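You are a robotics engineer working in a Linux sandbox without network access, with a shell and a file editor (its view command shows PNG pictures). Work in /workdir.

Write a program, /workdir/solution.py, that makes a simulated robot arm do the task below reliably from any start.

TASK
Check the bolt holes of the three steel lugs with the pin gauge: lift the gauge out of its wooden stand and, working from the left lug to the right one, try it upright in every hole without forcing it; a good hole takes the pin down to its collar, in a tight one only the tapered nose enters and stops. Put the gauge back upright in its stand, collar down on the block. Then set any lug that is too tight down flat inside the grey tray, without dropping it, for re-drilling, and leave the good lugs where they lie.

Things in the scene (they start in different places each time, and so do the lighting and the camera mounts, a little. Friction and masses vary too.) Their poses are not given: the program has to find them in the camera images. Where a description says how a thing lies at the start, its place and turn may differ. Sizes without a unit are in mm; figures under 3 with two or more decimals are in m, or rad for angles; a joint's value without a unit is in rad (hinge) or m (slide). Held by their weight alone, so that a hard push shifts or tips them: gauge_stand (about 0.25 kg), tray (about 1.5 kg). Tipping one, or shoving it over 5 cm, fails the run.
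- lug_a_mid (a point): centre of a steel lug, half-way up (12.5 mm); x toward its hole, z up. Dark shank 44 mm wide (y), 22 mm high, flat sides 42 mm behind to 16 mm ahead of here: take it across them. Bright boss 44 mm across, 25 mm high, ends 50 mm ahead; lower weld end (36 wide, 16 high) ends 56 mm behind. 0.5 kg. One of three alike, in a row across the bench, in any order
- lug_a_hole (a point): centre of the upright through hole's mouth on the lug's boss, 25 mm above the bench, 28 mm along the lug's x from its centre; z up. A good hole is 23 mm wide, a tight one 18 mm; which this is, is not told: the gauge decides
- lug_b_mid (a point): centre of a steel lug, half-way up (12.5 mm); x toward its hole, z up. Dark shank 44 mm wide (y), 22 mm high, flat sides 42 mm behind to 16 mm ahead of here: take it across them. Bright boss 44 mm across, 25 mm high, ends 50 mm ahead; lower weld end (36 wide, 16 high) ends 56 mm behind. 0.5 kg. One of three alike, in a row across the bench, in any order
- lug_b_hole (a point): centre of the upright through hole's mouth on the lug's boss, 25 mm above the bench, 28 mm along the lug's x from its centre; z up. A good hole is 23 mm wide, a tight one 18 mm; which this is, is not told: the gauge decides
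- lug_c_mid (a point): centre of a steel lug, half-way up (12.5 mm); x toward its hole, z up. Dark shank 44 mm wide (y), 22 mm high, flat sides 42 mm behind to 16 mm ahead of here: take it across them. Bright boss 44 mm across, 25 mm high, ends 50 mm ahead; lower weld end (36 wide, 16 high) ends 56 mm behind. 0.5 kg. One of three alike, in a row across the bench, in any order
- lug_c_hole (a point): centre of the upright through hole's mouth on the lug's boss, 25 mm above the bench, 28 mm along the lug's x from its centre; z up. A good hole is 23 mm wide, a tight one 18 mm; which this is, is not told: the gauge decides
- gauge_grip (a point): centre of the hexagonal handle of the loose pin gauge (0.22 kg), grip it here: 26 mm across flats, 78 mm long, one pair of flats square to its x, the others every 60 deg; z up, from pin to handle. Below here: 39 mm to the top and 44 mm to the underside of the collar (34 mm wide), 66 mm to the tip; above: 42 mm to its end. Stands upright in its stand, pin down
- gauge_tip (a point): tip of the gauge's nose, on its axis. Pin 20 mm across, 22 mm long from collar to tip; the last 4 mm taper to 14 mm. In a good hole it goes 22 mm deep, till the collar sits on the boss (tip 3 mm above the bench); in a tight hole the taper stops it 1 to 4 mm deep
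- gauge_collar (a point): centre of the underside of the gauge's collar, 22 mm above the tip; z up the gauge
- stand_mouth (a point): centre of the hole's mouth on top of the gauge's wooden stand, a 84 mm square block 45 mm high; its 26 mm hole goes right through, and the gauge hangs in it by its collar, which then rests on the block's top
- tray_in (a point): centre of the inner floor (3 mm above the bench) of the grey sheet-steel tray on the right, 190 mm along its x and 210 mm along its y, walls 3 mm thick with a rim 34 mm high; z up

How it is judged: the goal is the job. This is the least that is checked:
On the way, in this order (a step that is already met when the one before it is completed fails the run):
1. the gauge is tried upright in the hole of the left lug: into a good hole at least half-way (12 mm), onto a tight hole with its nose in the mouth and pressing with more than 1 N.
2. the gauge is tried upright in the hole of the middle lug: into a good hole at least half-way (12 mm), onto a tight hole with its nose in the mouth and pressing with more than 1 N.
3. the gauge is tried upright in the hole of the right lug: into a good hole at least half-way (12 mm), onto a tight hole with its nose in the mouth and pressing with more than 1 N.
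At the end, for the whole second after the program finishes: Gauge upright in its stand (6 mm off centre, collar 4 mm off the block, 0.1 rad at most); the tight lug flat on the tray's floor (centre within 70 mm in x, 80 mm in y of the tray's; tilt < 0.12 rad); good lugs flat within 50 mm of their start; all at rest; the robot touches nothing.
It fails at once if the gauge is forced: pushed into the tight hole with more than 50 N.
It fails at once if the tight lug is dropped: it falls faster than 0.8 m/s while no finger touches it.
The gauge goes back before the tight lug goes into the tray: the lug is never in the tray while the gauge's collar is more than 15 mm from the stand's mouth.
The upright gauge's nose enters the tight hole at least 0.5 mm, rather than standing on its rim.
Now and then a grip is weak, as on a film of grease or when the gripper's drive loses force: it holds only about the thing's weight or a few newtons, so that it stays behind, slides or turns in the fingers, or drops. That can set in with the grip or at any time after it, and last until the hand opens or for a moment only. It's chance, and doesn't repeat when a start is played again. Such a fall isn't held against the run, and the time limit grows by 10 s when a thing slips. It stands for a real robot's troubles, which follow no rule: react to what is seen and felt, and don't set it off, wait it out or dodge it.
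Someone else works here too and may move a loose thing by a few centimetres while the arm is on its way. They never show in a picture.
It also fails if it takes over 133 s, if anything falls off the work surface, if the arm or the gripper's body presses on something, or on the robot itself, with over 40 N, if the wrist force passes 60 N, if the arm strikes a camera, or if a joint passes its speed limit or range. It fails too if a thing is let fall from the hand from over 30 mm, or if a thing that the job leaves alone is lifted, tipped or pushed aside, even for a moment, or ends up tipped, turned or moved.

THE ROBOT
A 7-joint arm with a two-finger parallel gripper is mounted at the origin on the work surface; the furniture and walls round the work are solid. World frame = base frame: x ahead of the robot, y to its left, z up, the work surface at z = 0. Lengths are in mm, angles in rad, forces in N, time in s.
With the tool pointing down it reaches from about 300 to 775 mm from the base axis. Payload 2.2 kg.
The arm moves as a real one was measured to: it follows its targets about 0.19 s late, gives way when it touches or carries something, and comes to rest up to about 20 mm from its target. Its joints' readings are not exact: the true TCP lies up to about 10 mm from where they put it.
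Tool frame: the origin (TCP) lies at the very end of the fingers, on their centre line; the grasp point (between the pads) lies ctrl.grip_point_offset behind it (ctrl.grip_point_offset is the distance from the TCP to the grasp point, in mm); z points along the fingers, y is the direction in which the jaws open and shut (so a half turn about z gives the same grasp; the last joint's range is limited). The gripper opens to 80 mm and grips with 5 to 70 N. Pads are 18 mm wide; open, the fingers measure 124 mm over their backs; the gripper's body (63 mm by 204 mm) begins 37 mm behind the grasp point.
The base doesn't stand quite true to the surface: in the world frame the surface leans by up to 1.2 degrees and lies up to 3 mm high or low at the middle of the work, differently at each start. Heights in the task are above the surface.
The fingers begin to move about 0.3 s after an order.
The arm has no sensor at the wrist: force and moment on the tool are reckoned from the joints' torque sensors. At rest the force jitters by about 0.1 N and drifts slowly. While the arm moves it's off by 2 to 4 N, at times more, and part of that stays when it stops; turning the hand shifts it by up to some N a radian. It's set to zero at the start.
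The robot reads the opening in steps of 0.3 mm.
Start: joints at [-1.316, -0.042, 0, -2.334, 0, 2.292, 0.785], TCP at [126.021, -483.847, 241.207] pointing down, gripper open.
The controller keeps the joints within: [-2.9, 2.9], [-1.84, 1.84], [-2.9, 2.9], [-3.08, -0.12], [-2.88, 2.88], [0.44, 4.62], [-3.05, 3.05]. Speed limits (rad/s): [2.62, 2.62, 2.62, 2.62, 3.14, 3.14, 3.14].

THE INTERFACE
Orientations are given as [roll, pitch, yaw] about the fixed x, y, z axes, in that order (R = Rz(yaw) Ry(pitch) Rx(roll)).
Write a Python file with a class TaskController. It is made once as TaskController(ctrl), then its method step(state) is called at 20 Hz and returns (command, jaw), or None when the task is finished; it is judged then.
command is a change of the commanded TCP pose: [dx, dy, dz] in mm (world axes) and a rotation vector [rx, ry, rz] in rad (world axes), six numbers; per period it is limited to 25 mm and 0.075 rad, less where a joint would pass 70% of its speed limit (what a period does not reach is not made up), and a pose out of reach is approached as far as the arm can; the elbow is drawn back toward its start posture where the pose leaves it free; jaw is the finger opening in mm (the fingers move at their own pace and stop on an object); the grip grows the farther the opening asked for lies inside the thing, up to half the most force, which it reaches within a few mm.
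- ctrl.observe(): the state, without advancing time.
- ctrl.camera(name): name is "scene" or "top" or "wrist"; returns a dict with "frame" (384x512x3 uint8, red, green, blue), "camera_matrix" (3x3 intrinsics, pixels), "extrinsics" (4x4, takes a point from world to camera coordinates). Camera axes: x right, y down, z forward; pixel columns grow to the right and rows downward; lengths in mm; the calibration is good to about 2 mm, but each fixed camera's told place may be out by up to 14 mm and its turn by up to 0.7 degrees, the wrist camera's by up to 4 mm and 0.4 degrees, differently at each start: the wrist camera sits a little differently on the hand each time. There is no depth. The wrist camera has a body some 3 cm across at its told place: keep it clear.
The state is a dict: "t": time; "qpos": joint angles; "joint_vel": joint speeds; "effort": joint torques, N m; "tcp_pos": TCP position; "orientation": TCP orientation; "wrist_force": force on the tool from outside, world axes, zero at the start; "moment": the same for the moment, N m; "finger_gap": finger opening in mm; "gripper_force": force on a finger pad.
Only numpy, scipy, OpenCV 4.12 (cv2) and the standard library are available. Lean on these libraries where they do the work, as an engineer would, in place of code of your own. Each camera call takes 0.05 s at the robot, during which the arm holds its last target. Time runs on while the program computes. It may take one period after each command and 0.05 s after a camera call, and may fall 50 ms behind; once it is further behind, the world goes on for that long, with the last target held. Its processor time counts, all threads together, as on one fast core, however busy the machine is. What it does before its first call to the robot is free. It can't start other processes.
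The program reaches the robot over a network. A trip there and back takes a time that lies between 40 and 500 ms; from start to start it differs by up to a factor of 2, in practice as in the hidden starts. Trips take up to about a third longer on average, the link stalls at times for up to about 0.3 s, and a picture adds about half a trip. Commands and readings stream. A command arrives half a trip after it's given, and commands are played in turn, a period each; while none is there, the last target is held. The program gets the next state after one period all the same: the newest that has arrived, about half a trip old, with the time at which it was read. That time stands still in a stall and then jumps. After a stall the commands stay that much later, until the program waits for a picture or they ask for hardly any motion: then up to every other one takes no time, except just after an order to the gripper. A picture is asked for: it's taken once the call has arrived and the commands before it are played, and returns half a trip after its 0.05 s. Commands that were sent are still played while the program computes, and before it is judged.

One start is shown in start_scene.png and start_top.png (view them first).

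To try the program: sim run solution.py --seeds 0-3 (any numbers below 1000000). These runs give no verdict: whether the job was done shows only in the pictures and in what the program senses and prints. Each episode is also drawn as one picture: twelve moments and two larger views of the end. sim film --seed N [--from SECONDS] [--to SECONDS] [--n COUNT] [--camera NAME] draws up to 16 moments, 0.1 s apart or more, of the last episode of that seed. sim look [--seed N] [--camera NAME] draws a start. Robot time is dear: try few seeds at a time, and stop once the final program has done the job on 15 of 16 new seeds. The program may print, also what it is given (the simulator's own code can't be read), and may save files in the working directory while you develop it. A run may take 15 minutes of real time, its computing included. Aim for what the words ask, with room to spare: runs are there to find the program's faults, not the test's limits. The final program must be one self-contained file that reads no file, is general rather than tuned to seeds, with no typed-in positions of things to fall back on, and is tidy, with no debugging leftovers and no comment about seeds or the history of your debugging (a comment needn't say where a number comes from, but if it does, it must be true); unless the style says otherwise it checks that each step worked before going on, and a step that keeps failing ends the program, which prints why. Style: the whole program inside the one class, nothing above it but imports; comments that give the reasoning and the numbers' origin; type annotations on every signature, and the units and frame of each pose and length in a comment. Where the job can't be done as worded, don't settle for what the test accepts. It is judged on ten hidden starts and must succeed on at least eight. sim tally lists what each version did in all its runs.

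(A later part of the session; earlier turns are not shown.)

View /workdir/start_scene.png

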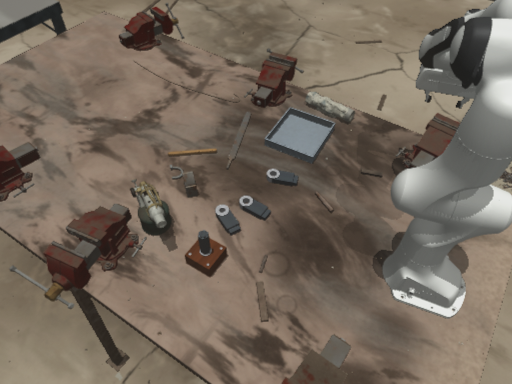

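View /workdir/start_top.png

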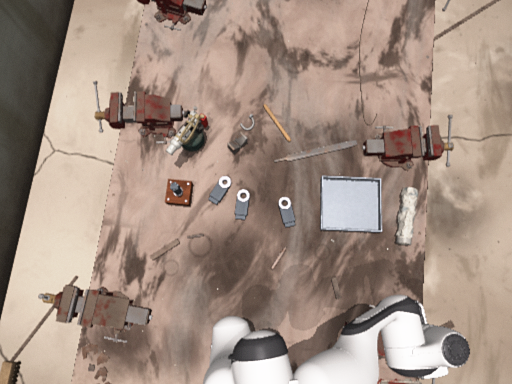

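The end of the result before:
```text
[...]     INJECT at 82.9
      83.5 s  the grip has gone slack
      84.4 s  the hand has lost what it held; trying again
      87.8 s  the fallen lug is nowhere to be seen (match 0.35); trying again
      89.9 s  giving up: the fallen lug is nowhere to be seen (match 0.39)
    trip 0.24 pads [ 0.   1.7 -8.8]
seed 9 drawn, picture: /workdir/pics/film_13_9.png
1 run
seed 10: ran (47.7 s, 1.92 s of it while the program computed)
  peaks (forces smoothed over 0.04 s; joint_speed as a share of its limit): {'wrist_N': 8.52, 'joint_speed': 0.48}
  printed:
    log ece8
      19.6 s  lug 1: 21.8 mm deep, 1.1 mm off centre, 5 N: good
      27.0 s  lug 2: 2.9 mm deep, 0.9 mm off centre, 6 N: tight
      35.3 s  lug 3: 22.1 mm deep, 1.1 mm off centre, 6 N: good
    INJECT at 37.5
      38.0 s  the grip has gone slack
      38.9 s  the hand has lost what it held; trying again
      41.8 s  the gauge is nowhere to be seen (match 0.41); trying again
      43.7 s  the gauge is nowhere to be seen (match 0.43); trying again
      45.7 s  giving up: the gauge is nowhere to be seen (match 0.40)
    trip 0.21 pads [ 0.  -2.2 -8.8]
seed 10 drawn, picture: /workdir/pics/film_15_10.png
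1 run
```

```bash
cd /workdir/dev; python3 show.py ece8 36 50 >/dev/null; cp ../m2.png ../m3.png; python3 show.py ae65 65 101 | cut -c1-100;  python3 show.py bb3c 50 95 | cut -c1-100; python3 -c "
import cv2,numpy as np;cv2.imwrite('../m2.png',np.vstack([cv2.imread('../m3.png'),cv2.imread('../m2.png')]))"; cd ..; sim film --seed 10 --from 37.5 --to 40 --n 8;  sim film --seed 7 --from 22 --to 58 --n 16
```

View /workdir/m2.png

View /workdir/m.png

```text
21 68.9 lug 0.91 [ 508.831 -151.423   29.997] [-0.018 -0.002] -0.270
22 70.8 lug 0.94 [ 508.487 -151.277   29.067] [-0.006  0.006] -0.268
23 77.2 lug 0.65 [ 506.351 -151.311   82.773] [-0.029  0.006] -0.277
24 84.6 lug 0.94 [ 516.592 -153.733   29.333] [-0.012 -0.008] -0.233
25 86.6 lug 0.95 [ 516.261 -153.205   29.005] [-0.007  0.009] -0.231
26 92.1 lug 0.84 [ 515.455 -153.254   88.761] [-0.003  0.01 ] -0.237
27 94.3 tray 0.84 [ 458.081 -361.122   33.999] [ 0. -0.] -0.138
28 95.2 lug 0.69 [ 469.529 -354.137   85.612] [0.012 0.008] -0.133
29 100.7 tray 0.42 [ 442.377 -350.526   37.779] [-0.013  0.013] -0.170
29 100.7 lug 0.97 [ 475.439 -357.91    32.249] [0.    0.005] -0.137
19 52.6 lug 0.96 [486.207  54.704  26.957] [ 0.003 -0.009] 0.191
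20 54.4 lug 0.95 [485.38   54.192  27.693] [0.009 0.002] 0.194
21 62.4 lug 0.99 [485.907  60.293  27.033] [ 0.002 -0.002] 0.225
22 64.4 lug 0.88 [484.785  59.951  27.422] [0.013 0.008] 0.230
23 69.2 lug 0.90 [485.07   60.321  83.264] [0.012 0.003] 0.224
24 76.0 lug 0.98 [490.935  60.458  27.352] [ 0.001 -0.007] 0.256
25 77.7 lug 0.87 [489.726  60.279  27.395] [0.011 0.013] 0.258
26 82.6 lug 0.88 [489.659  60.609  87.91 ] [0.009 0.008] 0.249
27 87.8 lug 0.35 [ 638.483 -239.436   18.594] [-0.176 -0.226] 1.694
28 89.9 lug 0.39 [ 638.645 -242.308   40.789] [-0.204 -0.156] 1.687
picture: /workdir/pics/part_0_10.png
picture: /workdir/pics/part_1_7.png
```

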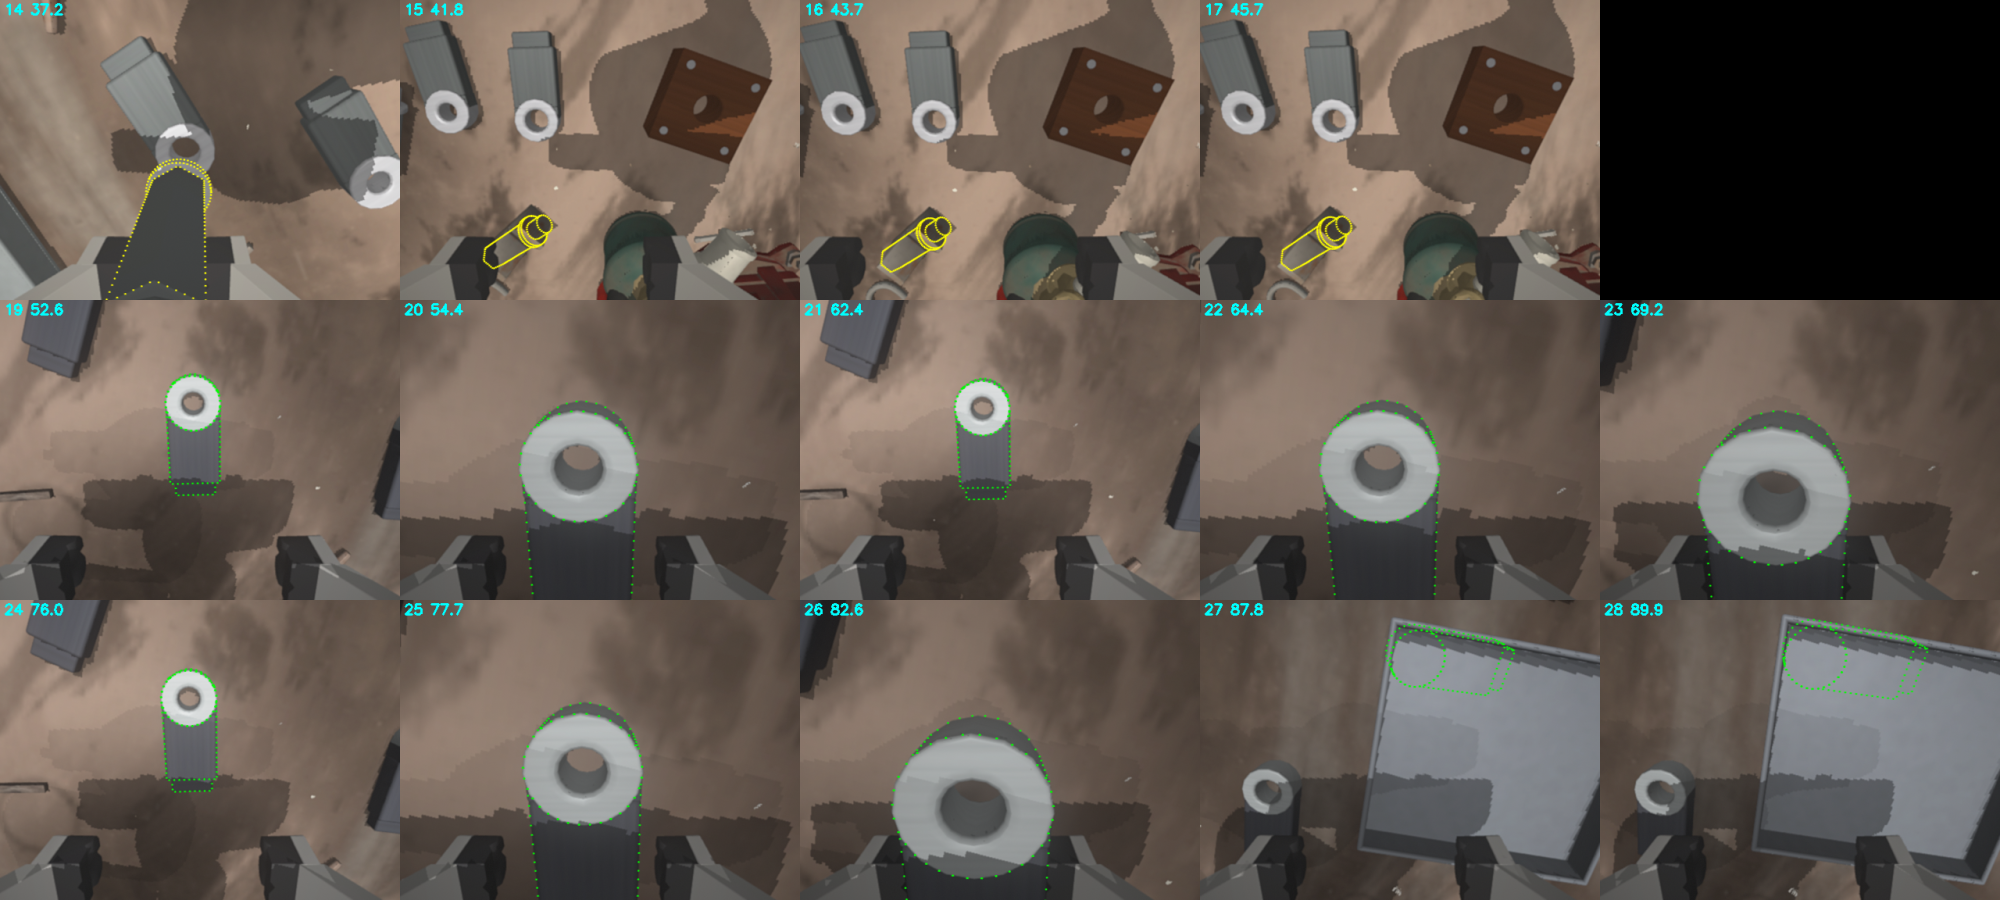

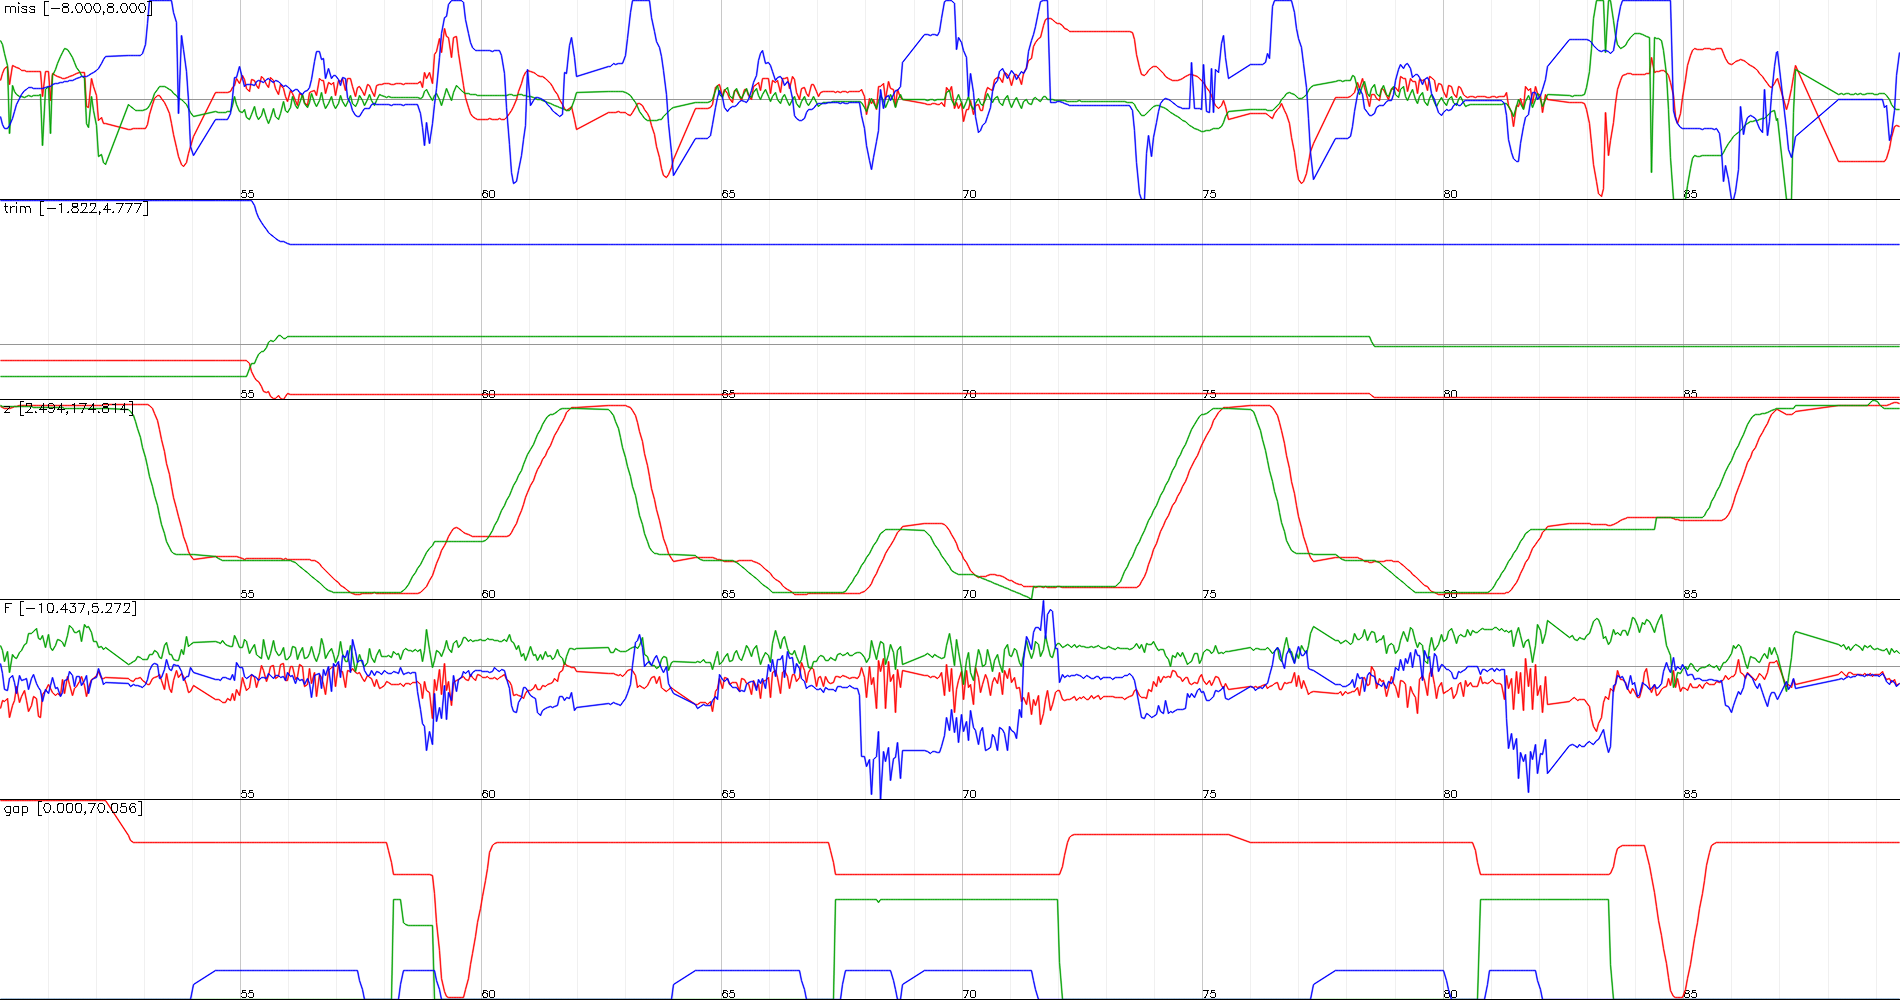

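View /workdir/pics/part_1_7.png

```bash
cd /workdir/dev; python3 show.py 67e5 22 62 | cut -c1-140
```

View /workdir/m2.png

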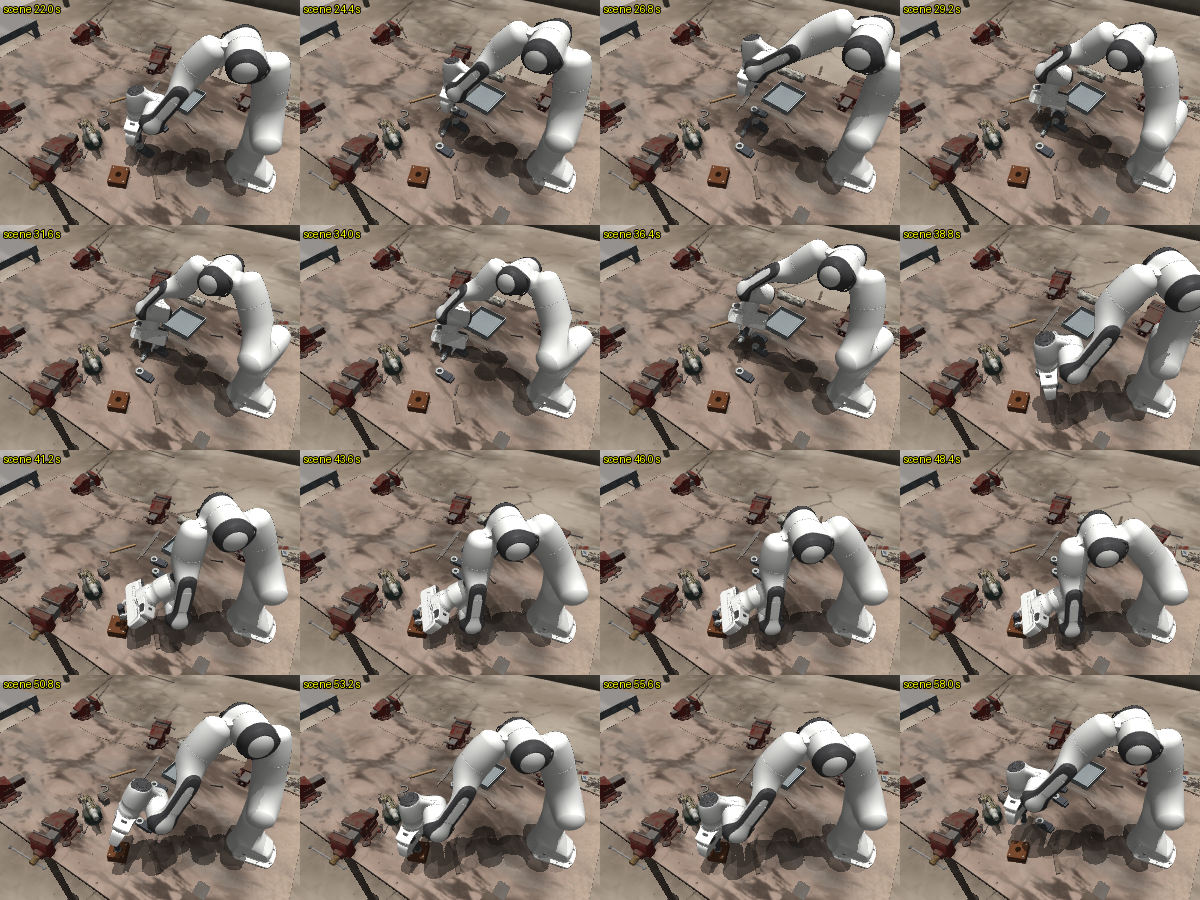

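```text
8 22.6 gauge 0.86 [489.242 160.287  81.177] [-0.023 -0.02 ] -2.942 tip in tool [-0.593 -0.493 74.113] [-0.002 -0.006]
9 27.0 gauge 0.78 [525.396  70.851  22.959] [ 0.169 -0.985] 0.247 tip in tool [  1.443 123.014 219.543] [-0.172 -0.984]
10 30.4 gauge 0.74 [521.89   71.264  22.383] [ 0.172 -0.983] 0.291 tip in tool [37.813 -3.362 56.432] [-0.826 -0.   ]
11 38.9 gauge 0.70 [328.518 244.468 134.657] [0.66  0.489] 1.355 tip in tool [56.007 -1.078 34.066] [-0.816  0.002]
12 41.3 gauge 0.66 [453.002 336.979 120.996] [0.011 0.006] 1.126 tip in tool [56.16  -1.095 33.811] [-0.819  0.002]
12 41.3 stand 0.94 [475.384 355.135  56.271] [-0.02  -0.029] 0.383
13 47.8 gauge 0.63 [477.506 356.554  55.572] [-0.014 -0.043] 1.166 tip in tool [56.124 -0.474 33.973] [-0.82  -0.012]
13 47.8 stand 0.72 [475.685 354.855  55.765] [-0.019 -0.03 ] 0.384
14 51.8 stand 0.85 [476.465 354.551  56.236] [-0.028 -0.025] 0.377
14 51.8 gauge 0.90 [477.695 355.444  56.228] [-0.027 -0.02 ] 1.133 tip in tool [ -5.967   1.227 157.526] [0.037 0.002]
15 53.6 gauge 0.93 [477.12  355.335  56.346] [-0.023 -0.022] -3.041 tip in tool [-1.846 -1.147 70.469] [0.004 0.03 ]
16 56.8 gauge 0.90 [477.01  354.611  98.507] [-0.012 -0.031] -3.044 tip in tool [-0.676 -2.216 74.672] [-0.007  0.013]
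17 59.9 gauge 0.88 [522.692 -28.583  96.943] [ 0.018 -0.029] -3.028 tip in tool [-0.657 -2.175 74.518] [-0.007  0.013]
17 59.9 lug 0.97 [506.409 -31.344  30.118] [-0.025 -0.002] -0.188
```

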